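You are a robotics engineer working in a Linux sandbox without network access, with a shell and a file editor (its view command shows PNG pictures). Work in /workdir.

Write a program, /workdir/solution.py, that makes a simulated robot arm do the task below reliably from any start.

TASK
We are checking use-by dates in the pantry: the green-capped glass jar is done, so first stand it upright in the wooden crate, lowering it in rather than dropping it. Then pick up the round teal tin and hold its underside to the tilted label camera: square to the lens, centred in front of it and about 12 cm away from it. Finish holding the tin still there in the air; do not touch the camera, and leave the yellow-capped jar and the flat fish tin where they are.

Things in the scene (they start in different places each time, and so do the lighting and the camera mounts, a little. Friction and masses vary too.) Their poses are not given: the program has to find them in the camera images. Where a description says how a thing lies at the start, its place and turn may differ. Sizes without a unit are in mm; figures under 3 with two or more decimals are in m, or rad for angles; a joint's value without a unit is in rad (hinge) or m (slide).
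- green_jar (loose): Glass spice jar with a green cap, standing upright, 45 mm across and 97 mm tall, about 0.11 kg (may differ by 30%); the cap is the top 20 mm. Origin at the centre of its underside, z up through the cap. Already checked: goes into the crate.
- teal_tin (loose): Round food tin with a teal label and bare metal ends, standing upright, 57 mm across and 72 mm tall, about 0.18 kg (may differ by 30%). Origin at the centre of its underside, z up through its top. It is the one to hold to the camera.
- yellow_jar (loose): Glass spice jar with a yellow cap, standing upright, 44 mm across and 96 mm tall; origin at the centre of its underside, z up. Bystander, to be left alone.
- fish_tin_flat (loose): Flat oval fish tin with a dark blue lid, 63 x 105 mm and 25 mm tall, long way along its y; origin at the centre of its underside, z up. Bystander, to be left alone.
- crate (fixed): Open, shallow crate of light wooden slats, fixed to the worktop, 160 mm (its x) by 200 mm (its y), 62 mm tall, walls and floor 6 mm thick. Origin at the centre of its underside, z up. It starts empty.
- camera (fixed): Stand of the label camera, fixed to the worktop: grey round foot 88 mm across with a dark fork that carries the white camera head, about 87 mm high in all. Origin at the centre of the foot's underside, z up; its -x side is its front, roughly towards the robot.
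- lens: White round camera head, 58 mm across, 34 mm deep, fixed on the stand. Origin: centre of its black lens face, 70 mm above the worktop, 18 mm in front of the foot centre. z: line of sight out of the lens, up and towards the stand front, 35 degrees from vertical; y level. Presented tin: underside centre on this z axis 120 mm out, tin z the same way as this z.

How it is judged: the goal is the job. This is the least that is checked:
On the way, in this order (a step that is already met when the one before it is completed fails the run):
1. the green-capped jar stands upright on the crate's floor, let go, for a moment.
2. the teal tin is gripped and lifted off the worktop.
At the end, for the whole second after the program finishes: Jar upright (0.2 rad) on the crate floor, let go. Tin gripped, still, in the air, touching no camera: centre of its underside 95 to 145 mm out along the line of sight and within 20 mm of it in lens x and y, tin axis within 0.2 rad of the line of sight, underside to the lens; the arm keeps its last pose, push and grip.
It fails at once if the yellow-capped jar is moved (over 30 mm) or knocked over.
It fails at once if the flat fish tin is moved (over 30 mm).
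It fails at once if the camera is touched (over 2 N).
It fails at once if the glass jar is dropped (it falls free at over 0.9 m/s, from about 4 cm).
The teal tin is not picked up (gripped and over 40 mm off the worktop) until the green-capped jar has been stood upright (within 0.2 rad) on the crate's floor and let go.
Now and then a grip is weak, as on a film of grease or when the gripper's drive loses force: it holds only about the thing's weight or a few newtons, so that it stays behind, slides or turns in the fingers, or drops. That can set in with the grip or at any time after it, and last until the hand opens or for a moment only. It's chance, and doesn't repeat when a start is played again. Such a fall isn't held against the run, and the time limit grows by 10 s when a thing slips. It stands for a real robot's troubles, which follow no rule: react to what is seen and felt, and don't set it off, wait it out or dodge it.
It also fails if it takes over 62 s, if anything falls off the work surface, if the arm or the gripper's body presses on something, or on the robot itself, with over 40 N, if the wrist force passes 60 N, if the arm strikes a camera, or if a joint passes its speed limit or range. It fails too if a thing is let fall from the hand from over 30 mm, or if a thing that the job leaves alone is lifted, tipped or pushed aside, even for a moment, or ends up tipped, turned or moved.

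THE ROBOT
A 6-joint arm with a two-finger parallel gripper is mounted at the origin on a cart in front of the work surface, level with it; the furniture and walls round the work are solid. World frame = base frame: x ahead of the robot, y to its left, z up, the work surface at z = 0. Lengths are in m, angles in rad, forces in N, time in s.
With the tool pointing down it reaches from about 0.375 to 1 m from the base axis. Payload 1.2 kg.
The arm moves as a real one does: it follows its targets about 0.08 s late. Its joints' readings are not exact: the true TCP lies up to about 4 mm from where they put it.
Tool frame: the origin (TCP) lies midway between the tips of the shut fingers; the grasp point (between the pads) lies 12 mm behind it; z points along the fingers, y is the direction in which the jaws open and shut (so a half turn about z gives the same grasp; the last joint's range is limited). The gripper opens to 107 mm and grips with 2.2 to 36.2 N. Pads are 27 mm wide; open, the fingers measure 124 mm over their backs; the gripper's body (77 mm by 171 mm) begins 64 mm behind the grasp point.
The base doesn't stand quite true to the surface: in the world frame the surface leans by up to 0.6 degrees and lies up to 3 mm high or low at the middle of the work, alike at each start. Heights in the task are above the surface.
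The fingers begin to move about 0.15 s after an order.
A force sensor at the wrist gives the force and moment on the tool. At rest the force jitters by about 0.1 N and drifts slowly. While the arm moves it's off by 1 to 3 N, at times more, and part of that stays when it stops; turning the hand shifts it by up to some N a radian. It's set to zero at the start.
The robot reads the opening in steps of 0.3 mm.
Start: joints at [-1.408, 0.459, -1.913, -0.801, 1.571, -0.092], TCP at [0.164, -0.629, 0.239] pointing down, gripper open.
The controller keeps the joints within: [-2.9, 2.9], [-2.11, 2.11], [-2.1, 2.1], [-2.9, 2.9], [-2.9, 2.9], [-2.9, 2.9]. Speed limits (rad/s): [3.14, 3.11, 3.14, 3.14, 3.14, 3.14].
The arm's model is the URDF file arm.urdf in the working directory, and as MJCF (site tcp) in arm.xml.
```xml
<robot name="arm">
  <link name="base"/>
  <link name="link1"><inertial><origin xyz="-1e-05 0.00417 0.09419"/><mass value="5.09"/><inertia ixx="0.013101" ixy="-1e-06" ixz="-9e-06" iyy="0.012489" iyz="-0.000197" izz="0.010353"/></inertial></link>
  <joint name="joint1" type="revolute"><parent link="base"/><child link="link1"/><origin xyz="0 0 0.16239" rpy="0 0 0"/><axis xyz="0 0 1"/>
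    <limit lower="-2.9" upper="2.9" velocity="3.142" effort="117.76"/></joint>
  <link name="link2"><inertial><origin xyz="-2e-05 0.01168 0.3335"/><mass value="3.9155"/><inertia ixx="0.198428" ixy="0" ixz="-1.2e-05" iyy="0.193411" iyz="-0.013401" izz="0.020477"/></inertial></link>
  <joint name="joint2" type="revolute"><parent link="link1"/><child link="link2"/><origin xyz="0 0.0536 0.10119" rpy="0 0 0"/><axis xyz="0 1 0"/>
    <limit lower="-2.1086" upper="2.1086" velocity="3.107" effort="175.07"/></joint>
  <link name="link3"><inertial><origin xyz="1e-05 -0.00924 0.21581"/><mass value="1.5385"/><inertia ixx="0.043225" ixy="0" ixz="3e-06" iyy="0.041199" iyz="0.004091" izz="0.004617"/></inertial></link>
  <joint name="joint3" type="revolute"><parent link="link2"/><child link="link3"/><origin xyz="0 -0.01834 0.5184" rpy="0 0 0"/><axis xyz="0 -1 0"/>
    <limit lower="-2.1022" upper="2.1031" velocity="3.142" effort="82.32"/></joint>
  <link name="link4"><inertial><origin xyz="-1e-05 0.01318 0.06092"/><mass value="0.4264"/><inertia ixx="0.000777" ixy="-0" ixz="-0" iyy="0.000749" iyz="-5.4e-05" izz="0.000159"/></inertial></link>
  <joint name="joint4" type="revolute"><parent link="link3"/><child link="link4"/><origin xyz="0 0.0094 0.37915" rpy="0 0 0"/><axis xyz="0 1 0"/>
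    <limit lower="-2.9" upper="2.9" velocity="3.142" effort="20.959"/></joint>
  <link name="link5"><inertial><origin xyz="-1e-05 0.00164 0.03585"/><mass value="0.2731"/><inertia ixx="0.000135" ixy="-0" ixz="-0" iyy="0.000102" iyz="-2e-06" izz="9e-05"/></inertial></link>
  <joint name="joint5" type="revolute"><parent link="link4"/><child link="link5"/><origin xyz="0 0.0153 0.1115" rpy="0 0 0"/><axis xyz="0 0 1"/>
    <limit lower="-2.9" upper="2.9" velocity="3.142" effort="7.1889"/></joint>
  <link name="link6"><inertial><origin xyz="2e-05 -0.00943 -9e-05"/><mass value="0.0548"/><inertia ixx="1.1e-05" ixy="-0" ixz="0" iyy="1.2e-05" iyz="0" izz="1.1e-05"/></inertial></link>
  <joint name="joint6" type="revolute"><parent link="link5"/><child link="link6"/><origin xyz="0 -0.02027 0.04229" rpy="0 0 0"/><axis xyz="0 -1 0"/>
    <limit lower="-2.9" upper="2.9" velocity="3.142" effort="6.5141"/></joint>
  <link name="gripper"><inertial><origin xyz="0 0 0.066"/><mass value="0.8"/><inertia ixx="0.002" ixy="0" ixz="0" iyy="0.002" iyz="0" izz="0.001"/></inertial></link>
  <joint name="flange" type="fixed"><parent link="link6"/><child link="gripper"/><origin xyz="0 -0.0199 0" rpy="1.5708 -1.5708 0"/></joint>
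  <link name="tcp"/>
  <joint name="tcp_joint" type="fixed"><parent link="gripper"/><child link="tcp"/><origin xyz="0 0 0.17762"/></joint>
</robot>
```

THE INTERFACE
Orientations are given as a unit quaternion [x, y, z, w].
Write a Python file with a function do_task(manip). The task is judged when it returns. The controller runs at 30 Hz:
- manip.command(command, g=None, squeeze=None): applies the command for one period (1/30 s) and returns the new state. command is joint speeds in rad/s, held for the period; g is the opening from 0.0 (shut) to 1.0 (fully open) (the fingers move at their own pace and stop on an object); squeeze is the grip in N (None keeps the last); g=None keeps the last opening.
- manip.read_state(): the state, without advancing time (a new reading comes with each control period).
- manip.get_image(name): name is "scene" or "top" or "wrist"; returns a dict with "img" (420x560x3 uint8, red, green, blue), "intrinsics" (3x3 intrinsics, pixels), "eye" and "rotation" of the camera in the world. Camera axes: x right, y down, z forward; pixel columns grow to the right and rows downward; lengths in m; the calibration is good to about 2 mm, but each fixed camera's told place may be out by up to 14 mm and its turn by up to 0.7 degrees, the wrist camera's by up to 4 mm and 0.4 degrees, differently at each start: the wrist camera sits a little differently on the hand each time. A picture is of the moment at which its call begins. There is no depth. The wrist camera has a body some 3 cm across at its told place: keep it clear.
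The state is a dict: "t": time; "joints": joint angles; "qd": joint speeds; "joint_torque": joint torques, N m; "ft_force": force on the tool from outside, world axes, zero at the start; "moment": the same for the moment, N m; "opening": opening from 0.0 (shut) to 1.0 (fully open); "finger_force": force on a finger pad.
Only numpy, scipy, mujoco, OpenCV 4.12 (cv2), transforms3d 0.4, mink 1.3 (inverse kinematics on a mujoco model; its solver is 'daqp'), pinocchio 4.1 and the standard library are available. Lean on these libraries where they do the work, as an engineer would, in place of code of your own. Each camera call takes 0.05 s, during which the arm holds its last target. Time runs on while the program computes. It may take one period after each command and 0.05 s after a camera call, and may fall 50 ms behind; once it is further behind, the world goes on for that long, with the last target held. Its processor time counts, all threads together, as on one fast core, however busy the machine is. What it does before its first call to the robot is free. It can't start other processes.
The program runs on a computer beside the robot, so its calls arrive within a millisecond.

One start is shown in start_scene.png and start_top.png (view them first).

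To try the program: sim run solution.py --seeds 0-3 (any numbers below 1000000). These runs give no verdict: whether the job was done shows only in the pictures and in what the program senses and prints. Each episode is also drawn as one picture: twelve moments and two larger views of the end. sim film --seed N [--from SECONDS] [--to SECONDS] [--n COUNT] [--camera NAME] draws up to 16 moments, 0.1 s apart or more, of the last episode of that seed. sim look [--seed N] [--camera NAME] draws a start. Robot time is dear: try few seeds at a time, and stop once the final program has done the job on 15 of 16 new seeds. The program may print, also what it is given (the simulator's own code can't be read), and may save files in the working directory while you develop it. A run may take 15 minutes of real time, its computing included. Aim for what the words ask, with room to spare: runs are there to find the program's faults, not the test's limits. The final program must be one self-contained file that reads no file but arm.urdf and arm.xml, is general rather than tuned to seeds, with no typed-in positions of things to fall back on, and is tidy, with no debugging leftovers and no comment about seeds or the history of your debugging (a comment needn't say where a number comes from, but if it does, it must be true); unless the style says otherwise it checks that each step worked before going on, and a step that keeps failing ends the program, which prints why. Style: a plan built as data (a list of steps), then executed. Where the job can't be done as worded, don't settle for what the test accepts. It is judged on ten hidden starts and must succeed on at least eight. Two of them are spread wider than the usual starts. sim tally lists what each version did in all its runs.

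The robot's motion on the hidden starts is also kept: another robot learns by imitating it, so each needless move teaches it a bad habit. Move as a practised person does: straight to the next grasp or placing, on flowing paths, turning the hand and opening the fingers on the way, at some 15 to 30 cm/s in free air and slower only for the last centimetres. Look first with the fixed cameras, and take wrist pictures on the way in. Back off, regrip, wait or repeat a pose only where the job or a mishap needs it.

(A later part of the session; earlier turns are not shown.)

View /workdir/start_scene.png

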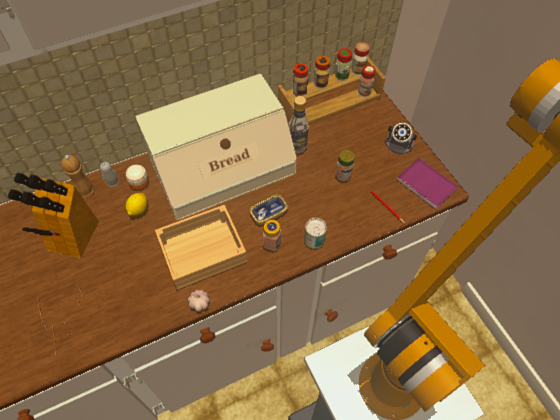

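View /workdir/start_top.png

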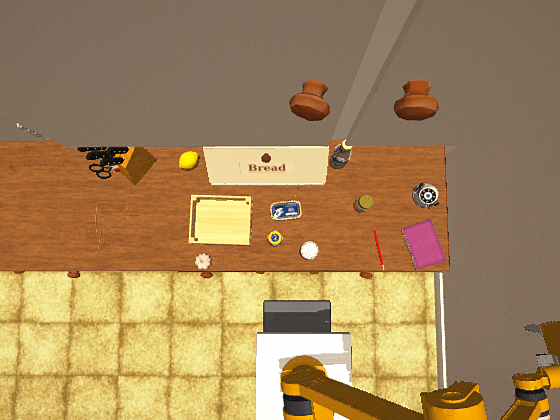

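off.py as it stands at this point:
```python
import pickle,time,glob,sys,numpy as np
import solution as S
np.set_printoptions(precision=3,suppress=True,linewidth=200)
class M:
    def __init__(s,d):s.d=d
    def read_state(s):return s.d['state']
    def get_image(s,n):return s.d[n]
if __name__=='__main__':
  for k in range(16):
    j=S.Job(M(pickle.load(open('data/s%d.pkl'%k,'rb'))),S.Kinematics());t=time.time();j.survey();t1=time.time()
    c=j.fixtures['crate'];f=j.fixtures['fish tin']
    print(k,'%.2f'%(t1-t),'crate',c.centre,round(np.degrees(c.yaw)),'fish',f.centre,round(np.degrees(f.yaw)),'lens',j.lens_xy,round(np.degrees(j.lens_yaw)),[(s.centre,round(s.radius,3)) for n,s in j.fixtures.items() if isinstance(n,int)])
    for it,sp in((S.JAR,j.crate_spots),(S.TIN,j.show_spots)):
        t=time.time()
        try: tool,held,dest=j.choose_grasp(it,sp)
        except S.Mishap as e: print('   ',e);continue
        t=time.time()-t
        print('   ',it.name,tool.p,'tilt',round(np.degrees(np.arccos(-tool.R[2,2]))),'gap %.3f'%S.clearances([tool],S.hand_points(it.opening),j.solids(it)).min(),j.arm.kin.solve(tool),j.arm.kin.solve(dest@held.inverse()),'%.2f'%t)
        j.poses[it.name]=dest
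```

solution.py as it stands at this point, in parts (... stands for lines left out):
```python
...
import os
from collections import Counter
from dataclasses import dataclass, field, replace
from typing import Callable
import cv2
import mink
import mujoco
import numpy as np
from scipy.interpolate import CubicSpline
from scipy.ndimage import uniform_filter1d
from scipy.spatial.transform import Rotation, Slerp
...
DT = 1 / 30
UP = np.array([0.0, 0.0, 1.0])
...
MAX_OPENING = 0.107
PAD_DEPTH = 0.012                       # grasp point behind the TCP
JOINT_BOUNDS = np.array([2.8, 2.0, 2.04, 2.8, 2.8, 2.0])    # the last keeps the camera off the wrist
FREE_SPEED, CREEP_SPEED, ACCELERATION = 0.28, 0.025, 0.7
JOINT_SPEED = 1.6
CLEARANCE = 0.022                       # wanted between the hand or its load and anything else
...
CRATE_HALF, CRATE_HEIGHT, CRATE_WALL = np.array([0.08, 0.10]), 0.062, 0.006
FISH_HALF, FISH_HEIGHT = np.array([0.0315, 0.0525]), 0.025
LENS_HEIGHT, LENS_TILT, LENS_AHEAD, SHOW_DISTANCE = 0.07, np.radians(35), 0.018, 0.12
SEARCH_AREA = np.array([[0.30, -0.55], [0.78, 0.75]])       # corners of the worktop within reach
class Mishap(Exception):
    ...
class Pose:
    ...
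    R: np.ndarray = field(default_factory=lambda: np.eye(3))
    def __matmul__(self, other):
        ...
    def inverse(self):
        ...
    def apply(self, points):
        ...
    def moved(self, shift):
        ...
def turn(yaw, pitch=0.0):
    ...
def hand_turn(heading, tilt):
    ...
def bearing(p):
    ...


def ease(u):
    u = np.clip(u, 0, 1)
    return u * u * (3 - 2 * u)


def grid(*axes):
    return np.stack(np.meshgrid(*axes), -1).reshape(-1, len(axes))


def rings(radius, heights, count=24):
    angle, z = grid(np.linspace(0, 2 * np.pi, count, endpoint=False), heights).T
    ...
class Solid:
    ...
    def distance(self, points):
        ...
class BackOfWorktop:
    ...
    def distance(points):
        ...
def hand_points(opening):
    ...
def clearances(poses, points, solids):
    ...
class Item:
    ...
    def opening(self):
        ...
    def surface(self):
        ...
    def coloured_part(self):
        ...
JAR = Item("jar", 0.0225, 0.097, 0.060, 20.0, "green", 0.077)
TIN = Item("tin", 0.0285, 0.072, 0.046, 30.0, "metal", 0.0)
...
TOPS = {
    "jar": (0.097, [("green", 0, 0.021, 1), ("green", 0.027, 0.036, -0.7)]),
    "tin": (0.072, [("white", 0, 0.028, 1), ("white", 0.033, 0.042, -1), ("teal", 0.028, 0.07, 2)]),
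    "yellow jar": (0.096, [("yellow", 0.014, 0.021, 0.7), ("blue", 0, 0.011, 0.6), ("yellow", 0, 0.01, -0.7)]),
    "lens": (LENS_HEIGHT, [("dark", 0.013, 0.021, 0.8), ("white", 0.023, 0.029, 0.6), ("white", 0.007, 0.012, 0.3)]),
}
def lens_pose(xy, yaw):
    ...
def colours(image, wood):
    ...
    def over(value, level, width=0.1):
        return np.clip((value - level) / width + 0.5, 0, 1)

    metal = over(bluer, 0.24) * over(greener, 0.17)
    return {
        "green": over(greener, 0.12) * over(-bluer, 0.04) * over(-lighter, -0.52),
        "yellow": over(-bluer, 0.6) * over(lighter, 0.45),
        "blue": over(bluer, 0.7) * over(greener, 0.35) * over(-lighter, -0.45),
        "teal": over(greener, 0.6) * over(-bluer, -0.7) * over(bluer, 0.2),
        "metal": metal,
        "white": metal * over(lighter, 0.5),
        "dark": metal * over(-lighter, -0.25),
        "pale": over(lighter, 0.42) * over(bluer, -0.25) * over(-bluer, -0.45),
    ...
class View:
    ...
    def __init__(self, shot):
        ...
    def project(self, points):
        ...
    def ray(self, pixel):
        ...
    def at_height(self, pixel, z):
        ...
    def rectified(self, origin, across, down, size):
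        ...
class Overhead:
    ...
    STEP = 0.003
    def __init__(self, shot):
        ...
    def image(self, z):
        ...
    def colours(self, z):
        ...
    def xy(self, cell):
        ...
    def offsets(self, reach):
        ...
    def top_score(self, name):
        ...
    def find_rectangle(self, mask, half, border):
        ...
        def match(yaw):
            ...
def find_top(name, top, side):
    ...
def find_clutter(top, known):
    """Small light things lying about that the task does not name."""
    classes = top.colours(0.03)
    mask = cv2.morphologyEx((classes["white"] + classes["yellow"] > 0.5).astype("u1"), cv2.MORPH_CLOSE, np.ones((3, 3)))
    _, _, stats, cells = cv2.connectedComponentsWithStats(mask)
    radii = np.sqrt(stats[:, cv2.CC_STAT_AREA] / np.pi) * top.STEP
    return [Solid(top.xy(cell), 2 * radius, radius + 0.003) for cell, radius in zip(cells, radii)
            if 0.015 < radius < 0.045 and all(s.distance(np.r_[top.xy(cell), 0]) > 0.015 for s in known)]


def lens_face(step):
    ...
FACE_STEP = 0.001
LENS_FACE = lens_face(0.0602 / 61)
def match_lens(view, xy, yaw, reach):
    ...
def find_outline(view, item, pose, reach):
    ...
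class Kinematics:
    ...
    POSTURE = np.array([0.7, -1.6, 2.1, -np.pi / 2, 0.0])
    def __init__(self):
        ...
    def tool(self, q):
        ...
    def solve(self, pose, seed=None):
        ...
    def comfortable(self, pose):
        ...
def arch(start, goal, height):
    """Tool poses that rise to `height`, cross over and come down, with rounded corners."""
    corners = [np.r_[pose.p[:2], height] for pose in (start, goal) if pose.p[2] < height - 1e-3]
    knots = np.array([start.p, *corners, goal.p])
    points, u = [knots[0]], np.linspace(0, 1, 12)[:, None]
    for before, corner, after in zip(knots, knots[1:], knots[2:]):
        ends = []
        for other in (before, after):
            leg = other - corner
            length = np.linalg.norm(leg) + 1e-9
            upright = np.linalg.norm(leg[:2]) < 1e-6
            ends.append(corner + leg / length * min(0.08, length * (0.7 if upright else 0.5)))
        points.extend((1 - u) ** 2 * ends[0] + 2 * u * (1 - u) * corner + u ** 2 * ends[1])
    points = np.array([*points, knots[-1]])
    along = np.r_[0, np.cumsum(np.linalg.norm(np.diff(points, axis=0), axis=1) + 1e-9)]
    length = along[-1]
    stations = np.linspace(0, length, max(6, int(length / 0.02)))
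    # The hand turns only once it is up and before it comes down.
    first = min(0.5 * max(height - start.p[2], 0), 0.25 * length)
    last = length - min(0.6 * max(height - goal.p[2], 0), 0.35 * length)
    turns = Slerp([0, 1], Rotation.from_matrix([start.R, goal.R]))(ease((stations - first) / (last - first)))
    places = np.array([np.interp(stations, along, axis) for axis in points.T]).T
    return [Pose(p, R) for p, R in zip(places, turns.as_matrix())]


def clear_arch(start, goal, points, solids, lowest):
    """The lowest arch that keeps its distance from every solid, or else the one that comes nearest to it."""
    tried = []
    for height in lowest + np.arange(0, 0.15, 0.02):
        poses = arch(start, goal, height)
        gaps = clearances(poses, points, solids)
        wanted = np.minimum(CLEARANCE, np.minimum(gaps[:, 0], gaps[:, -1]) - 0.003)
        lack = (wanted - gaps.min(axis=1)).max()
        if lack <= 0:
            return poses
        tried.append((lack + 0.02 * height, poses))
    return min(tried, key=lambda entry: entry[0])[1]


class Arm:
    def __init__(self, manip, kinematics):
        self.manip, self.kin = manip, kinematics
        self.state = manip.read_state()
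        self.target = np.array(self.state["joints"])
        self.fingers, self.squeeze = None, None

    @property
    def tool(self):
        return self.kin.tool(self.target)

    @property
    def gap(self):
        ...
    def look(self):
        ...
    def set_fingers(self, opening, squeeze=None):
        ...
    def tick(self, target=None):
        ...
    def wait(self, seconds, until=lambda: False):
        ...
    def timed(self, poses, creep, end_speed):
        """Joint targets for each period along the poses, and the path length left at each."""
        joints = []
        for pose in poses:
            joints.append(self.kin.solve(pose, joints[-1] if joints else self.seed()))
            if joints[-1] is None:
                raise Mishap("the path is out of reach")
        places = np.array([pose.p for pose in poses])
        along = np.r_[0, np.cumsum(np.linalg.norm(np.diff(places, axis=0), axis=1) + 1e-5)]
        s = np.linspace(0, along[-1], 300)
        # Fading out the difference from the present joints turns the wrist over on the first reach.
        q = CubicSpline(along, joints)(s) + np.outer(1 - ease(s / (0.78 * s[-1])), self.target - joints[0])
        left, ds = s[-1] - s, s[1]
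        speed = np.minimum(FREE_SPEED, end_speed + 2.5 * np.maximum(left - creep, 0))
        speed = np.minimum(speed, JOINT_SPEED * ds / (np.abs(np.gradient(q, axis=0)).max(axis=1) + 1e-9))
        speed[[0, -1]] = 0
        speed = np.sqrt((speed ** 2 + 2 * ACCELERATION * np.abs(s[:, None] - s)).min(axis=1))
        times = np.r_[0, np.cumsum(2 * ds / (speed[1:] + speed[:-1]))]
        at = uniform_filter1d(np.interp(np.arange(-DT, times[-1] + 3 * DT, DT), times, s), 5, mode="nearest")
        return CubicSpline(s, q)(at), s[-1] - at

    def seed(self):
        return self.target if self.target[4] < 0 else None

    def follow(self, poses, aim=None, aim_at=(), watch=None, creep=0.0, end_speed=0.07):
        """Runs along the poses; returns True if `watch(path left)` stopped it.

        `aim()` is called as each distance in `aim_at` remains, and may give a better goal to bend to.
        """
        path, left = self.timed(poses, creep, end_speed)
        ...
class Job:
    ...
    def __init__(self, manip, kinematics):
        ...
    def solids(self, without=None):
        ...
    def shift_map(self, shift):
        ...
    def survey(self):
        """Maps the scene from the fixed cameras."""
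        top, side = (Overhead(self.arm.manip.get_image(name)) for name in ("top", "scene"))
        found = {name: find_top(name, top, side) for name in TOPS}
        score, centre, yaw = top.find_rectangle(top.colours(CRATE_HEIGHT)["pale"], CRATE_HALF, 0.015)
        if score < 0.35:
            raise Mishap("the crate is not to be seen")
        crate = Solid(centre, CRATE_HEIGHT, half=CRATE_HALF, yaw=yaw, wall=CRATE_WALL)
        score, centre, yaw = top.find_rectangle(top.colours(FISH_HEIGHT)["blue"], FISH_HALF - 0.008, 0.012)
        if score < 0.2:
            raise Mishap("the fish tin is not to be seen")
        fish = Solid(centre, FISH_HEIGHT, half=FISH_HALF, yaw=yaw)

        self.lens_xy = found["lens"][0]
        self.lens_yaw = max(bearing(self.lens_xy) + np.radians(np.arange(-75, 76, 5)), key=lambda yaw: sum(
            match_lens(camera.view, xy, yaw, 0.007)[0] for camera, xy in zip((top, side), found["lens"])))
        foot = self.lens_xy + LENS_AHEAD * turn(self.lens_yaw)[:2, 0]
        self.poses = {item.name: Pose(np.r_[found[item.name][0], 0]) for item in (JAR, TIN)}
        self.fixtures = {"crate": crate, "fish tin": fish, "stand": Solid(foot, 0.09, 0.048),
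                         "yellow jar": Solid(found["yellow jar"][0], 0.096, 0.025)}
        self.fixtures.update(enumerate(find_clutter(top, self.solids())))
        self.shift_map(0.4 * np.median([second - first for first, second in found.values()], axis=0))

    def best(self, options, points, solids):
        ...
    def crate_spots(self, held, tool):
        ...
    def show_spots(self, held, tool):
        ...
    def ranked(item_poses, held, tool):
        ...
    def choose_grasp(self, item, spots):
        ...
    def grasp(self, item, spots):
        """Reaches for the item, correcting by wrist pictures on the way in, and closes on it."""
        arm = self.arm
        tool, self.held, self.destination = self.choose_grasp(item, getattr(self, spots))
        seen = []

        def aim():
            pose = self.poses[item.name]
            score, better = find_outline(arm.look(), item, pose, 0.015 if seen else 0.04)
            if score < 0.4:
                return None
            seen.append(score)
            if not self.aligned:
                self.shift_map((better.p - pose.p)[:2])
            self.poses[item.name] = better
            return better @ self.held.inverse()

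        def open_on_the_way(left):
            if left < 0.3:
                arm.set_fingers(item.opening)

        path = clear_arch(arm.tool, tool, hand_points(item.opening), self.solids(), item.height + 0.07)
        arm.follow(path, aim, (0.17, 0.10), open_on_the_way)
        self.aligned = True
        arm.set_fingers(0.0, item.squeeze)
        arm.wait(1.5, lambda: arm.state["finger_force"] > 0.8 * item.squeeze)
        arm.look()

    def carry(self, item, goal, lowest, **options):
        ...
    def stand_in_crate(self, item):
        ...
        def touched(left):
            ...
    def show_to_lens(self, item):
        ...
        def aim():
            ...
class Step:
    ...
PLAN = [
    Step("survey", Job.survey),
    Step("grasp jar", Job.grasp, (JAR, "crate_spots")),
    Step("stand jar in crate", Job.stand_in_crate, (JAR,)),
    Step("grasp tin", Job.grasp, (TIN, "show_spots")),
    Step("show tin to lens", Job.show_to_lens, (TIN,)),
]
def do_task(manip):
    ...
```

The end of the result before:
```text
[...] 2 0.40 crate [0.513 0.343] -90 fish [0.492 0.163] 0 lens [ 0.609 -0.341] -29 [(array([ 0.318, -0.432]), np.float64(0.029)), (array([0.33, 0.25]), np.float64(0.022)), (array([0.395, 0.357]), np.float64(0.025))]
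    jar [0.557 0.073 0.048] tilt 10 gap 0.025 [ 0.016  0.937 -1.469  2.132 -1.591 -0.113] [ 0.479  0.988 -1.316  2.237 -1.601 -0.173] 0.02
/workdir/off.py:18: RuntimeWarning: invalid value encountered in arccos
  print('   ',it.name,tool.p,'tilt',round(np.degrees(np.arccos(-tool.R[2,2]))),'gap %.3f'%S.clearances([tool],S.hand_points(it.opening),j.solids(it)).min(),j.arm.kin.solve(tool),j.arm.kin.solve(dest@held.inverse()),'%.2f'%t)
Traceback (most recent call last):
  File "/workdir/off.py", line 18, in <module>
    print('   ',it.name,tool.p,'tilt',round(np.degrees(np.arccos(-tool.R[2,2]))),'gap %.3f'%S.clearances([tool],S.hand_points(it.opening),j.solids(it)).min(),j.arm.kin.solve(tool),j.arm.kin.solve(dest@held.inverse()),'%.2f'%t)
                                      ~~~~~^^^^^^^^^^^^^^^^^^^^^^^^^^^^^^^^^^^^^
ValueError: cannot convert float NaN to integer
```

```bash
cd /workdir; python3 - <<'E'
s=open('solution.py').read()
s=s.replace('''"pale": over(lighter, 0.42) * over(bluer, -0.25) * over(-bluer, -0.45),''','''"pale": np.maximum(over(lighter, 0.42), over(greener + bluer, 0.12)) * over(bluer, -0.15) * over(-bluer, -0.4),''')
s=s.replace("if 0.015 < radius < 0.045 and all(","if 0.015 < radius < 0.045 and cell[0] * top.STEP > 0.05\n            and all(")
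open('solution.py','w').write(s)
s=open('off.py').read()
s=s.replace("np.arccos(-tool.R[2,2])","np.arccos(min(1,-tool.R[2,2]))").replace("  for k in range(16):","  import cv2;out=[]\n  for k in range(16):")
s=s.replace("    for it,sp in","""    top=S.Overhead(j.arm.manip.d['top']);m=top.colours(.062)['pale'];sc,ce,ya=top.find_rectangle(m,S.CRATE_HALF,.015);print('    crate score',sc)
    im=(np.dstack([m]*3)*160).astype('u1');P=(ce+(np.array([[1,1],[1,-1],[-1,-1],[-1,1]])*S.CRATE_HALF)@S.turn(ya)[:2,:2].T-S.SEARCH_AREA[0])/.003
    cv2.polylines(im,[P.round().astype('i4')],True,(0,0,255));out.append(im.transpose(1,0,2)[::-1,::-1])
    for it,sp in""")+"  cv2.imwrite('pics/r.png',np.vstack([np.hstack(out[i:i+4]) for i in range(0,16,4)]))\n"
open('off.py','w').write(s)
E
python3 off.py
```

View /workdir/pics/r.png

```text
0 0.38 crate [0.545 0.424] -10 fish [0.524 0.067] 20 lens [ 0.566 -0.143] -39 [(array([0.389, 0.352]), np.float64(0.027))]
    crate score 0.7745581865310669
    jar [0.472 0.233 0.048] tilt 10 gap 0.026 [ 0.355  0.895 -1.583  2.062 -1.543  0.156] [ 0.564  1.114 -1.004  2.422 -1.598 -0.154] 0.02
    tin [ 0.446 -0.005  0.034] tilt 0 gap 0.037 [-0.145  0.91  -1.716  2.086 -1.571 -0.135] [-0.172  0.509 -1.823  1.832 -1.288 -0.086] 0.01
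1 0.40 crate [0.547 0.367] -18 fish [ 0.448 -0.077] 0 lens [ 0.625 -0.251] -52 [(array([0.393, 0.343]), np.float64(0.027))]
    crate score 0.7602968215942383
    jar [0.579 0.161 0.048] tilt 10 gap 0.041 [ 0.165  0.991 -1.33   2.218 -1.589 -0.105] [ 0.496  1.054 -1.15   2.334 -1.577 -0.036] 0.02
    tin [0.427 0.19  0.034] tilt 0 gap 0.051 [ 0.291  0.931 -1.651  2.13  -1.571 -0.129] [-0.289  0.666 -1.525  2.001 -1.235 -0.422] 0.01
2 0.34 crate [0.531 0.367] 0 fish [0.492 0.163] 0 lens [ 0.609 -0.341] -29 [(array([0.395, 0.357]), np.float64(0.025))]
    crate score 0.7207929491996765
    jar [0.557 0.073 0.048] tilt 10 gap 0.025 [ 0.016  0.937 -1.469  2.132 -1.591 -0.113] [ 0.516  1.034 -1.201  2.304 -1.549  0.122] 0.01
    tin [0.471 0.037 0.034] tilt 0 gap 0.023 [-0.049  0.936 -1.634  2.142 -1.571 -0.127] [-0.633  0.619 -1.581  1.904 -1.639 -0.176] 0.01
3 0.36 crate [0.554 0.323] 20 fish [0.44  0.185] 18 lens [ 0.635 -0.283] -45 [(array([0.393, 0.335]), np.float64(0.027))]
    crate score 0.6866495609283447
    jar [0.484 0.071 0.048] tilt 10 gap 0.030 [ 0.013  0.851 -1.707  1.982 -1.594 -0.131] [ 0.434  1.025 -1.221  2.291 -1.566  0.025] 0.02
    tin [ 0.413 -0.169  0.034] tilt 0 gap 0.100 [-0.523  0.91  -1.717  2.085 -1.571 -0.135] [-0.39   0.654 -1.526  1.958 -1.352 -0.074] 0.01
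4 0.36 crate [0.537 0.242] -12 fish [ 0.411 -0.04 ] 0 lens [ 0.6   -0.223] -30 [(array([0.396, 0.339]), np.float64(0.026))]
    crate score 0.8354103565216064
    jar [ 0.473 -0.128  0.048] tilt 10 gap 0.034 [-0.396  0.852 -1.704  1.983 -1.594 -0.131] [ 0.323  0.948 -1.417  2.173 -1.56   0.061] 0.01
    tin [ 0.565 -0.04   0.035] tilt 20 gap 0.065 [-0.193  0.885 -1.599  1.882 -1.612 -0.115] [-0.427  0.427 -1.995  1.335 -1.55  -0.119] 0.02
5 0.34 crate [0.506 0.393] 20 fish [0.548 0.06 ] 0 lens [ 0.653 -0.267] -47 [(array([0.388, 0.342]), np.float64(0.027))]
    crate score 0.7799139618873596
    jar [0.47  0.048 0.048] tilt 0 gap 0.037 [-0.025  0.914 -1.633  2.165 -1.571 -0.127] [ 0.564  1.12  -1.062  2.53  -1.571 -0.061] 0.01
    tin [ 0.422 -0.099  0.034] tilt 0 gap 0.080 [-0.368  0.898 -1.755  2.059 -1.571 -0.139] [-0.329  0.691 -1.459  2.009 -1.296 -0.141] 0.01
6 0.39 crate [0.562 0.31 ] -18 fish [0.451 0.1  ] 0 lens [ 0.607 -0.233] -47 [(array([0.397, 0.34 ]), np.float64(0.026))]
    crate score 0.7499569058418274
    jar [ 0.53  -0.151  0.048] tilt 10 gap 0.025 [-0.442  0.956 -1.461  2.192 -1.712 -0.941] [ 0.403  1.026 -1.22   2.293 -1.589 -0.101] 0.02
    tin [0.563 0.089 0.035] tilt 20 gap 0.054 [ 0.036  0.889 -1.589  1.888 -1.612 -0.114] [-0.344  0.475 -1.894  1.447 -1.42  -0.357] 0.03
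7 0.38 crate [0.533 0.473] -16 fish [ 0.584 -0.082] 16 lens [ 0.656 -0.268] -47 [(array([0.384, 0.341]), np.float64(0.027))]
    crate score 0.7258214950561523
    jar [ 0.497 -0.092  0.05 ] tilt 30 gap 0.040 [-0.335  0.733 -1.917  1.544 -1.646 -0.132] [ 0.69   0.992 -1.228  1.995 -1.399  0.306] 0.03
    tin [0.573 0.04  0.035] tilt 20 gap 0.022 [-0.011  0.9   -1.562  1.907 -1.51   0.168] [-0.363  0.558 -1.737  1.511 -1.4   -0.285] 0.02
8 0.34 crate [0.55  0.472] 12 fish [ 0.424 -0.071] 0 lens [ 0.616 -0.29 ] -30 [(array([0.401, 0.349]), np.float64(0.027)), (array([0.536, 0.411]), np.float64(0.023)), (array([0.617, 0.408]), np.float64(0.019))]
    crate score 0.6555666923522949
    jar [0.447 0.178 0.05 ] tilt 30 gap 0.104 [ 0.216  0.71  -1.987  1.497 -1.651 -0.14 ] [ 0.579  1.    -1.208  2.003 -1.73  -0.282] 0.04
    tin [0.583 0.045 0.035] tilt 20 gap 0.018 [ 0.032  0.931 -1.495  1.973 -1.413  0.451] [-0.543  0.479 -1.897  1.377 -1.613 -0.086] 0.02
9 0.47 crate [0.557 0.358] -16 fish [0.458 0.109] -20 lens [ 0.647 -0.254] -57 [(array([0.401, 0.334]), np.float64(0.027)), (array([0.363, 0.604]), np.float64(0.019))]
    crate score 0.6688122153282166
    jar [ 0.439 -0.017  0.048] tilt 10 gap 0.036 [-0.188  0.8   -1.857  1.882 -1.597 -0.148] [ 0.479  1.06  -1.134  2.343 -1.572 -0.007] 0.03
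    tin [ 0.581 -0.019  0.035] tilt 20 gap 0.017 [-0.077  0.927 -1.507  1.966 -1.414  0.451] [-0.281  0.581 -1.696  1.583 -1.262 -0.27 ] 0.04
10 0.47 crate [0.514 0.405] 16 fish [ 0.568 -0.078] 0 lens [ 0.643 -0.147] -53 [(array([0.393, 0.346]), np.float64(0.027))]
    crate score 0.799325168132782
    jar [0.591 0.151 0.048] tilt 10 gap 0.039 [ 0.145  1.005 -1.294  2.24  -1.589 -0.103] [ 0.577  1.048 -1.165  2.325 -1.559  0.065] 0.01
    tin [ 0.459 -0.035  0.034] tilt 10 gap 0.020 [-0.242  0.85  -1.79   1.913 -1.643 -0.42 ] [-0.088  0.628 -1.604  1.857 -1.178 -0.307] 0.02
11 0.36 crate [0.538 0.329] -14 fish [ 0.559 -0.109] 10 lens [ 0.64  -0.199] -42 [(array([0.379, 0.341]), np.float64(0.025))]
    crate score 0.7817354202270508
    jar [0.495 0.017 0.048] tilt 10 gap 0.044 [-0.097  0.858 -1.687  1.995 -1.594 -0.129] [ 0.461  1.011 -1.258  2.271 -1.542  0.162] 0.02
    tin [0.397 0.155 0.034] tilt 0 gap 0.059 [ 0.231  0.891 -1.777  2.044 -1.571 -0.141] [-0.238  0.636 -1.571  1.954 -1.292 -0.213] 0.01
12 0.41 crate [0.538 0.422] 20 fish [0.535 0.149] 0 lens [ 0.589 -0.175] -31 [(array([0.396, 0.344]), np.float64(0.027))]
    crate score 0.7195892333984375
    jar [0.501 0.026 0.048] tilt 10 gap 0.034 [-0.078  0.864 -1.669  2.007 -1.593 -0.128] [ 0.561  1.101 -1.037  2.406 -1.618 -0.272] 0.02
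    tin [0.439 0.194 0.034] tilt 0 gap 0.033 [ 0.291  0.944 -1.611  2.157 -1.571 -0.125] [-0.305  0.51  -1.798  1.807 -1.436 -0.222] 0.01
13 0.42 crate [0.573 0.351] 12 fish [ 0.57  -0.165] 0 lens [ 0.66  -0.336] -26 [(array([0.4  , 0.345]), np.float64(0.027))]
    crate score 0.6800655722618103
    jar [0.479 0.172 0.048] tilt 10 gap 0.043 [ 0.217  0.873 -1.645  2.022 -1.593 -0.126] [ 0.45   1.078 -1.091  2.371 -1.598 -0.154] 0.02
    tin [ 0.58  -0.035  0.035] tilt 20 gap 0.020 [-0.216  0.914 -1.538  1.94  -1.709 -0.393] [-0.631  0.572 -1.72   1.48  -1.776 -0.288] 0.03
14 0.50 crate [0.567 0.343] 18 fish [ 0.573 -0.074] 0 lens [ 0.615 -0.281] -60 [(array([0.386, 0.353]), np.float64(0.027))]
    crate score 0.6851007342338562
    jar [0.536 0.13  0.048] tilt 10 gap 0.021 [ 0.121  0.924 -1.504  2.111 -1.591 -0.115] [ 0.448  1.061 -1.133  2.344 -1.58  -0.051] 0.02
    tin [ 0.486 -0.095  0.034] tilt 0 gap 0.034 [-0.315  0.961 -1.56   2.191 -1.571 -0.121] [-0.305  0.705 -1.462  2.067 -1.175 -0.215] 0.01
15 0.47 crate [0.535 0.378] 16 fish [ 0.55  -0.114] 16 lens [ 0.583 -0.3  ] -37 [(array([0.385, 0.344]), np.float64(0.026))]
    crate score 0.6867225170135498
    jar [0.51  0.006 0.048] tilt 10 gap 0.020 [-0.116  0.874 -1.642  2.024 -1.593 -0.125] [ 0.52   1.047 -1.167  2.324 -1.573 -0.014] 0.02
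    tin [0.409 0.108 0.034] tilt 0 gap 0.040 [ 0.115  0.888 -1.789  2.035 -1.571 -0.142] [-0.531  0.56  -1.697  1.847 -1.506 -0.427] 0.01
```

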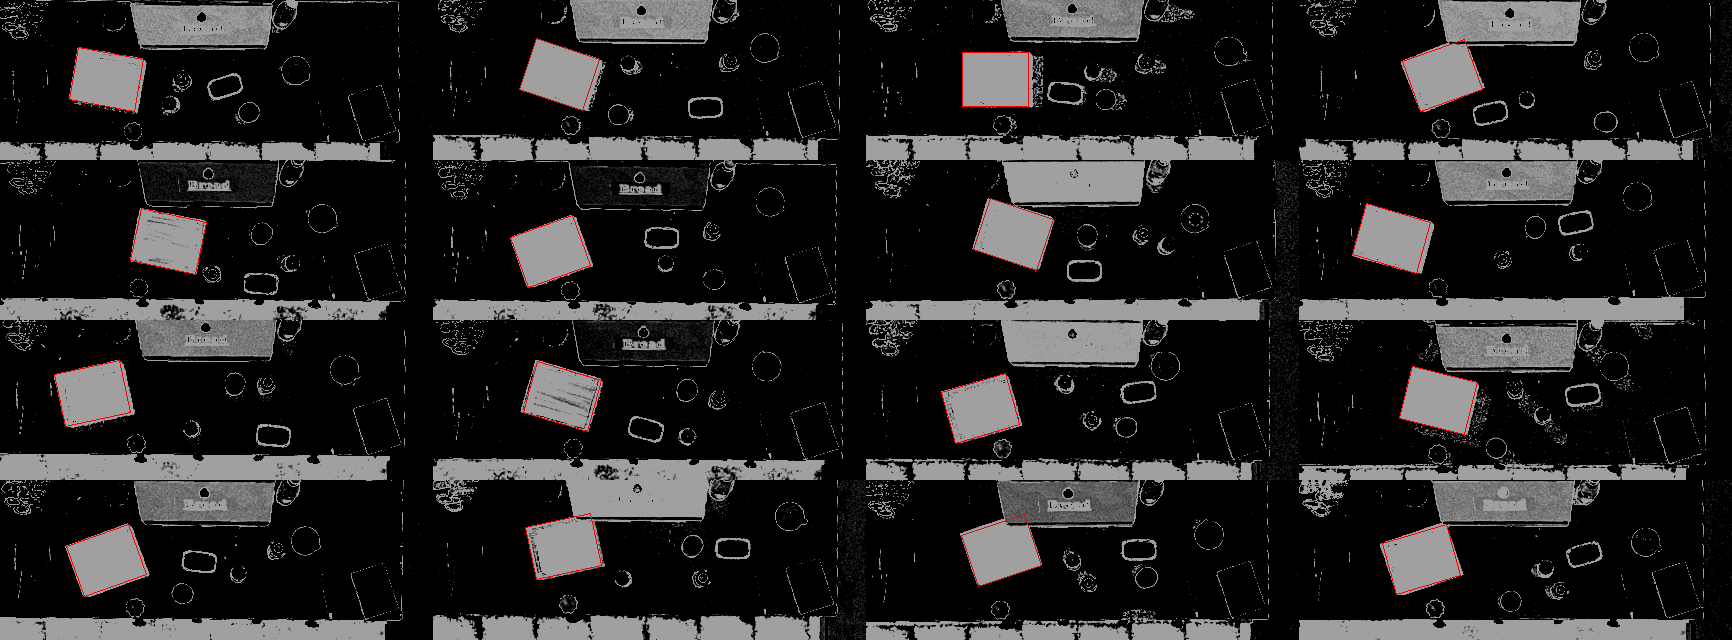

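```bash
cd /workdir; python3 - <<'E'
s=open('solution.py').read()
s=s.replace("over(-bluer, -0.4),","over(-bluer, -0.47),")
s=s.replace("find_clutter(top, self.solids())","find_clutter(top, [*self.solids(), replace(crate, wall=0)])")
open('solution.py','w').write(s)
E
cat > mk.sh <<'E'
cat solution.py log.py > dev.py
cat >> dev.py <<'X'
_task=do_task
def do_task(m):
    np.set_printoptions(precision=4,suppress=True)
    r=Rec(m)
    try: _task(r)
    finally: r.save()
X
E
sh mk.sh; sim run dev.py --seeds 0-3
```

```text
seed 0: stopped at 0.10 s: the program stopped with an error, or used up its computing time (0.1 s)
  peaks (forces smoothed over 0.04 s; joint_speed as a share of its limit): {'wrist_N': 0.02, 'joint_speed': 0.0}
  printed:
    Traceback (most recent call last):
      File "/workdir/dev.py", line 712, in do_task
        try: _task(r)
             ~~~~~^^^
      File "/workdir/dev.py", line 696, in do_task
        step.action(job, *step.arguments)
        ~~~~~~~~~~~^^^^^^^^^^^^^^^^^^^^^^
      File "/workdir/dev.py", line 630, in grasp
        arm.follow(path, aim, (0.17, 0.10), open_on_the_way)
        ~~~~~~~~~~^^^^^^^^^^^^^^^^^^^^^^^^^^^^^^^^^^^^^^^^^^
      File "/workdir/dev.py", line 490, in follow
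        path, left = self.timed(poses, creep, end_speed)
                     ~~~~~~~~~~^^^^^^^^^^^^^^^^^^^^^^^^^
      File "/workdir/dev.py", line 467, in timed
        raise Mishap("the path is out of reach")
    program.Mishap: the path is out of reach
    survey 0.0
    LOG data/run_860f1a.pkl
seed 1: stopped at 0.10 s: the program stopped with an error, or used up its computing time (0.1 s)
  peaks (forces smoothed over 0.04 s; joint_speed as a share of its limit): {'wrist_N': 0.02, 'joint_speed': 0.0}
  printed:
    Traceback (most recent call last):
      File "/workdir/dev.py", line 712, in do_task
        try: _task(r)
             ~~~~~^^^
      File "/workdir/dev.py", line 696, in do_task
        step.action(job, *step.arguments)
        ~~~~~~~~~~~^^^^^^^^^^^^^^^^^^^^^^
      File "/workdir/dev.py", line 630, in grasp
        arm.follow(path, aim, (0.17, 0.10), open_on_the_way)
        ~~~~~~~~~~^^^^^^^^^^^^^^^^^^^^^^^^^^^^^^^^^^^^^^^^^^
      File "/workdir/dev.py", line 490, in follow
        path, left = self.timed(poses, creep, end_speed)
                     ~~~~~~~~~~^^^^^^^^^^^^^^^^^^^^^^^^^
      File "/workdir/dev.py", line 467, in timed
        raise Mishap("the path is out of reach")
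    program.Mishap: the path is out of reach
    survey 0.0
    LOG data/run_44a8d3.pkl
seed 2: stopped at 0.10 s: the program stopped with an error, or used up its computing time (0.1 s)
  peaks (forces smoothed over 0.04 s; joint_speed as a share of its limit): {'wrist_N': 0.02, 'joint_speed': 0.0}
  printed:
    Traceback (most recent call last):
      File "/workdir/dev.py", line 712, in do_task
        try: _task(r)
             ~~~~~^^^
      File "/workdir/dev.py", line 696, in do_task
        step.action(job, *step.arguments)
        ~~~~~~~~~~~^^^^^^^^^^^^^^^^^^^^^^
      File "/workdir/dev.py", line 630, in grasp
        arm.follow(path, aim, (0.17, 0.10), open_on_the_way)
        ~~~~~~~~~~^^^^^^^^^^^^^^^^^^^^^^^^^^^^^^^^^^^^^^^^^^
      File "/workdir/dev.py", line 490, in follow
        path, left = self.timed(poses, creep, end_speed)
                     ~~~~~~~~~~^^^^^^^^^^^^^^^^^^^^^^^^^
      File "/workdir/dev.py", line 467, in timed
        raise Mishap("the path is out of reach")
    program.Mishap: the path is out of reach
    survey 0.0
    LOG data/run_274199.pkl
seed 3: stopped at 0.10 s: the program stopped with an error, or used up its computing time (0.1 s)
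  peaks (forces smoothed over 0.04 s; joint_speed as a share of its limit): {'wrist_N': 0.02, 'joint_speed': 0.0}
  printed:
    Traceback (most recent call last):
      File "/workdir/dev.py", line 712, in do_task
        try: _task(r)
             ~~~~~^^^
      File "/workdir/dev.py", line 696, in do_task
        step.action(job, *step.arguments)
        ~~~~~~~~~~~^^^^^^^^^^^^^^^^^^^^^^
      File "/workdir/dev.py", line 630, in grasp
        arm.follow(path, aim, (0.17, 0.10), open_on_the_way)
        ~~~~~~~~~~^^^^^^^^^^^^^^^^^^^^^^^^^^^^^^^^^^^^^^^^^^
      File "/workdir/dev.py", line 490, in follow
        path, left = self.timed(poses, creep, end_speed)
                     ~~~~~~~~~~^^^^^^^^^^^^^^^^^^^^^^^^^
      File "/workdir/dev.py", line 467, in timed
        raise Mishap("the path is out of reach")
    program.Mishap: the path is out of reach
    survey 0.0
    LOG data/run_24cc99.pkl
4 run
```

```bash
cd /workdir; python3 - <<'E'
s=open('solution.py').read()
s=s.replace('''    @property
    def tool(self):
        return self.kin.tool(self.target)
''','''    @property
    def turned_over(self):
        return self.target[4] < 0

    @property
    def tool(self):
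        """The tool's pose; before the first reach, its counterpart with the wrist turned over."""
        pose = self.kin.tool(self.target)
        return pose if self.turned_over else Pose(pose.p, hand_turn(bearing(pose.p), 0.3))
''')
s=s.replace('''    def seed(self):
        return self.target if self.target[4] < 0 else None

''','')
s=s.replace('''        joints = []
        for pose in poses:
            joints.append(self.kin.solve(pose, joints[-1] if joints else self.seed()))
            if joints[-1] is None:
                raise Mishap("the path is out of reach")
''','''        joints, q = [], self.target if self.turned_over else None
        for pose in poses:
            q = self.kin.solve(pose, q)
            if q is None:
                raise Mishap("the path is out of reach")
            joints.append(q)
''')
open('solution.py','w').write(s)
E
cat > fake.py <<'E'
import pickle,numpy as np,solution as S,io,contextlib
np.set_printoptions(precision=2,suppress=True,linewidth=200)
class F:
    def __init__(s,d): s.d=d;s.s=dict(d['state']);s.Q=[]
    def read_state(s): return s.s
    def get_image(s,n): return s.d[n]
    def command(s,c,g=None,squeeze=None):
        s.s=dict(s.s,t=s.s['t']+1/30,joints=s.s['joints']+c/30);s.Q.append(s.s['joints'])
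        if g is not None: s.s['opening']=g or .45;s.s['finger_force']=0 if g else squeeze
        return s.s
K=S.Kinematics()
for k in range(16):
    f=F(pickle.load(open('data/s%d.pkl'%k,'rb')))
    try:
      with contextlib.redirect_stdout(io.StringIO()): S.do_task(f)
    except S.Mishap as e: print(e)
    Q=np.array(f.Q);P=[];W=[]
    for q in Q: P.append(K.tool(q).p);W.append([K.config.data.body(b).xpos.copy() for b in('link3','link4','link5')])
    v=np.linalg.norm(np.diff(P,axis=0),axis=1)*30;W=np.array(W)
    print(k,'T %.1f vmax %.2f'%(f.s['t'],v.max()),abs(np.diff(Q,axis=0)).max(0)*30,'acc',abs(np.diff(Q,2,axis=0)).max()*900//1,'q',abs(Q).max(0),'back',S.BackOfWorktop.distance(W).min(0),'ymin %.2f'%W[...,1].min())
E
python3 fake.py
```

```text
0 T 11.8 vmax 0.59 [0.78 0.8  0.87 1.6  1.6  0.7 ] acc 7.0 q [1.41 1.13 2.36 2.49 1.6  0.17] back [0.19 0.07 0.12] ymin -0.59
1 T 11.9 vmax 0.59 [0.62 0.46 0.7  1.6  1.6  0.29] acc 3.0 q [1.41 1.07 2.26 2.42 1.6  0.42] back [0.18 0.08 0.14] ymin -0.59
2 T 12.3 vmax 0.60 [0.61 0.43 0.55 1.6  1.6  0.35] acc 3.0 q [1.41 1.05 2.21 2.39 1.64 0.23] back [0.18 0.08 0.16] ymin -0.59
3 T 12.1 vmax 0.62 [0.68 0.45 0.62 1.6  1.6  0.36] acc 4.0 q [1.41 1.04 2.24 2.37 1.61 0.31] back [0.21 0.08 0.17] ymin -0.59
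4 T 11.5 vmax 0.63 [0.6  0.75 0.91 1.61 1.61 0.28] acc 8.0 q [1.41 0.97 2.11 2.29 1.61 0.25] back [0.2  0.1  0.18] ymin -0.59
5 T 12.4 vmax 0.59 [0.67 0.48 0.73 1.6  1.6  0.35] acc 3.0 q [1.41 1.14 2.21 2.6  1.57 0.29] back [0.19 0.08 0.12] ymin -0.59
6 T 12.3 vmax 0.61 [0.56 0.46 0.56 1.61 1.61 0.55] acc 5.0 q [1.41 1.04 2.07 2.47 1.72 0.97] back [0.2  0.07 0.17] ymin -0.59
7 T 13.4 vmax 0.65 [0.66 0.45 0.66 1.4  1.61 0.56] acc 4.0 q [1.41 1.01 2.16 2.13 1.7  0.31] back [0.19 0.09 0.17] ymin -0.59
the path is out of reach
Traceback (most recent call last):
  File "/workdir/fake.py", line 19, in <module>
    v=np.linalg.norm(np.diff(P,axis=0),axis=1)*30;W=np.array(W)
      ~~~~~~~~~~~~~~^^^^^^^^^^^^^^^^^^^^^^^^^^
numpy.exceptions.AxisError: axis 1 is out of bounds for array of dimension 1
```

```bash
cd /workdir; python3 - <<'E'
s=open('solution.py').read()
s=s.replace('''        """The tool's pose; before the first reach, its counterpart with the wrist turned over."""
        pose = self.kin.tool(self.target)
        return pose if self.turned_over else Pose(pose.p, hand_turn(bearing(pose.p), 0.3))
''','''        return self.kin.tool(self.target)
''')
a=s.index("        places = np.array([pose.p for pose in poses])\n        along");b=s.index("        left, ds = s[-1] - s, s[1]")
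s=s[:a]+'''        if not self.turned_over:
            # Lead in to the path in joint space, turning the wrist over on the way.
            bend = joints[0] - (joints[1] - joints[0]) * 0.2 / np.linalg.norm(poses[1].p - poses[0].p)
            joints = [*bezier(self.target, bend, joints[0], 40)[:-1], *joints]
        places = np.array([self.kin.tool(q).p for q in joints])
        along = np.r_[0, np.cumsum(np.linalg.norm(np.diff(places, axis=0), axis=1) + 1e-5)]
        s = np.linspace(0, along[-1], 300)
        q = CubicSpline(along, joints)(s)
'''+s[b:]
s=s.replace('''def grid(*axes):''','''def bezier(first, bend, last, count):
    u = np.linspace(0, 1, count)[:, None]
    return (1 - u) ** 2 * first + 2 * u * (1 - u) * bend + u ** 2 * last


def grid(*axes):''')
a=s.index('    corners = [np.r_[pose.p[:2]');b=s.index("    points = np.array([*points, knots[-1]])")
s=s[:a]+'''    ends = np.array([start.p, goal.p])
    # Near the base the crossing swings round it instead of cutting the corner, out of the elbow's range.
    swing = np.linalg.norm(np.linspace(*ends[:, :2], 9)[1:-1], axis=1).min() < 0.5
    if swing:
        ends = np.array([[np.linalg.norm(p[:2]), 0.5 * bearing(p), p[2]] for p in ends])
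    knots = np.array([ends[0], *(np.r_[p[:2], height] for p in ends if p[2] < height - 1e-3), ends[1]])
    points = [knots[0]]
    for before, corner, after in zip(knots, knots[1:], knots[2:]):
        legs = np.array([before, after]) - corner
        share = np.where(np.linalg.norm(legs[:, :2], axis=1) < 1e-6, 0.7, 0.5)
        legs *= np.minimum(share, 0.08 / (np.linalg.norm(legs, axis=1) + 1e-9))[:, None]
        points.extend(bezier(corner + legs[0], corner, corner + legs[1], 12))
'''+s[b:]
s=s.replace('''    points = np.array([*points, knots[-1]])
''','''    points = np.array([*points, knots[-1]])
''')
s=s.replace('''    places = np.array([np.interp(stations, along, axis) for axis in points.T]).T
''','''    x, y, z = (np.interp(stations, along, axis) for axis in points.T)
    places = np.c_[x * np.cos(y / 0.5), x * np.sin(y / 0.5), z] if swing else np.c_[x, y, z]
''')
s=s.replace('''        path = clear_arch(arm.tool, tool, hand_points(item.opening), self.solids(), item.height + 0.07)
''','''        height, start = item.height + 0.07, arm.tool
        if not arm.turned_over:
            height += 0.03
            start = Pose(np.zeros(3), turn(-0.3)) @ Pose(np.r_[tool.p[:2], height], tool.R)
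        path = clear_arch(start, tool, hand_points(item.opening), self.solids(), height)
''')
open('solution.py','w').write(s)
E
python3 fake.py
```

```text
0 T 13.2 vmax 0.28 [0.59 0.79 0.87 1.66 1.65 0.7 ] acc 7.0 q [1.41 1.13 1.91 2.5  1.61 0.2 ] back [0.19 0.07 0.12] ymin -0.59
1 T 13.4 vmax 0.28 [0.49 0.44 0.69 1.67 1.61 0.37] acc 5.0 q [1.41 1.07 1.91 2.47 1.59 0.42] back [0.18 0.08 0.14] ymin -0.59
2 T 13.7 vmax 0.28 [0.52 0.37 0.42 1.65 1.63 0.4 ] acc 4.0 q [1.41 1.05 1.91 2.4  1.64 0.24] back [0.18 0.08 0.16] ymin -0.59
3 T 13.4 vmax 0.28 [0.61 0.44 0.62 1.57 1.63 0.47] acc 4.0 q [1.41 1.04 1.91 2.4  1.59 0.28] back [0.21 0.08 0.17] ymin -0.59
4 T 12.7 vmax 0.28 [0.61 0.75 0.91 1.56 1.62 0.47] acc 8.0 q [1.41 0.97 2.   2.31 1.61 0.28] back [0.2  0.1  0.18] ymin -0.59
5 T 13.6 vmax 0.28 [0.59 0.38 0.48 1.64 1.59 0.45] acc 4.0 q [1.41 1.14 1.91 2.61 1.57 0.27] back [0.19 0.08 0.12] ymin -0.59
6 T 13.6 vmax 0.28 [0.56 0.46 0.56 1.62 1.61 0.55] acc 4.0 q [1.41 1.04 1.91 2.47 1.71 0.99] back [0.2  0.07 0.17] ymin -0.60
7 T 14.7 vmax 0.28 [0.66 0.45 0.66 1.31 1.62 0.56] acc 4.0 q [1.41 1.01 1.92 2.13 1.65 0.31] back [0.19 0.09 0.17] ymin -0.59
8 T 14.2 vmax 0.28 [0.71 0.49 0.84 1.29 1.63 0.58] acc 4.0 q [1.41 1.02 1.99 2.19 1.66 0.5 ] back [0.19 0.08 0.16] ymin -0.59
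9 T 13.2 vmax 0.28 [0.68 0.46 0.54 1.53 1.63 1.4 ] acc 5.0 q [1.41 1.08 1.91 2.43 1.6  0.47] back [0.18 0.08 0.16] ymin -0.59
10 T 13.6 vmax 0.28 [0.58 0.46 0.41 1.68 1.6  0.42] acc 5.0 q [1.41 1.06 1.91 2.49 1.64 0.42] back [0.17 0.08 0.13] ymin -0.59
11 T 13.0 vmax 0.28 [0.6  0.45 0.68 1.57 1.63 0.46] acc 4.0 q [1.41 1.03 1.91 2.36 1.59 0.27] back [0.21 0.1  0.19] ymin -0.59
12 T 13.3 vmax 0.28 [0.59 0.47 0.74 1.57 1.63 0.46] acc 4.0 q [1.41 1.12 1.91 2.48 1.62 0.29] back [0.2  0.08 0.12] ymin -0.59
13 T 13.3 vmax 0.28 [0.57 0.42 0.83 1.62 1.65 0.44] acc 4.0 q [1.41 1.09 1.91 2.45 1.78 0.41] back [0.19 0.07 0.15] ymin -0.59
14 T 13.2 vmax 0.28 [0.53 0.45 0.55 1.65 1.65 0.41] acc 5.0 q [1.41 1.08 1.91 2.45 1.6  0.25] back [0.18 0.07 0.16] ymin -0.59
15 T 13.7 vmax 0.28 [0.57 0.43 0.62 1.6  1.63 0.43] acc 4.0 q [1.41 1.06 1.91 2.41 1.59 0.43] back [0.2  0.1  0.16] ymin -0.59
```

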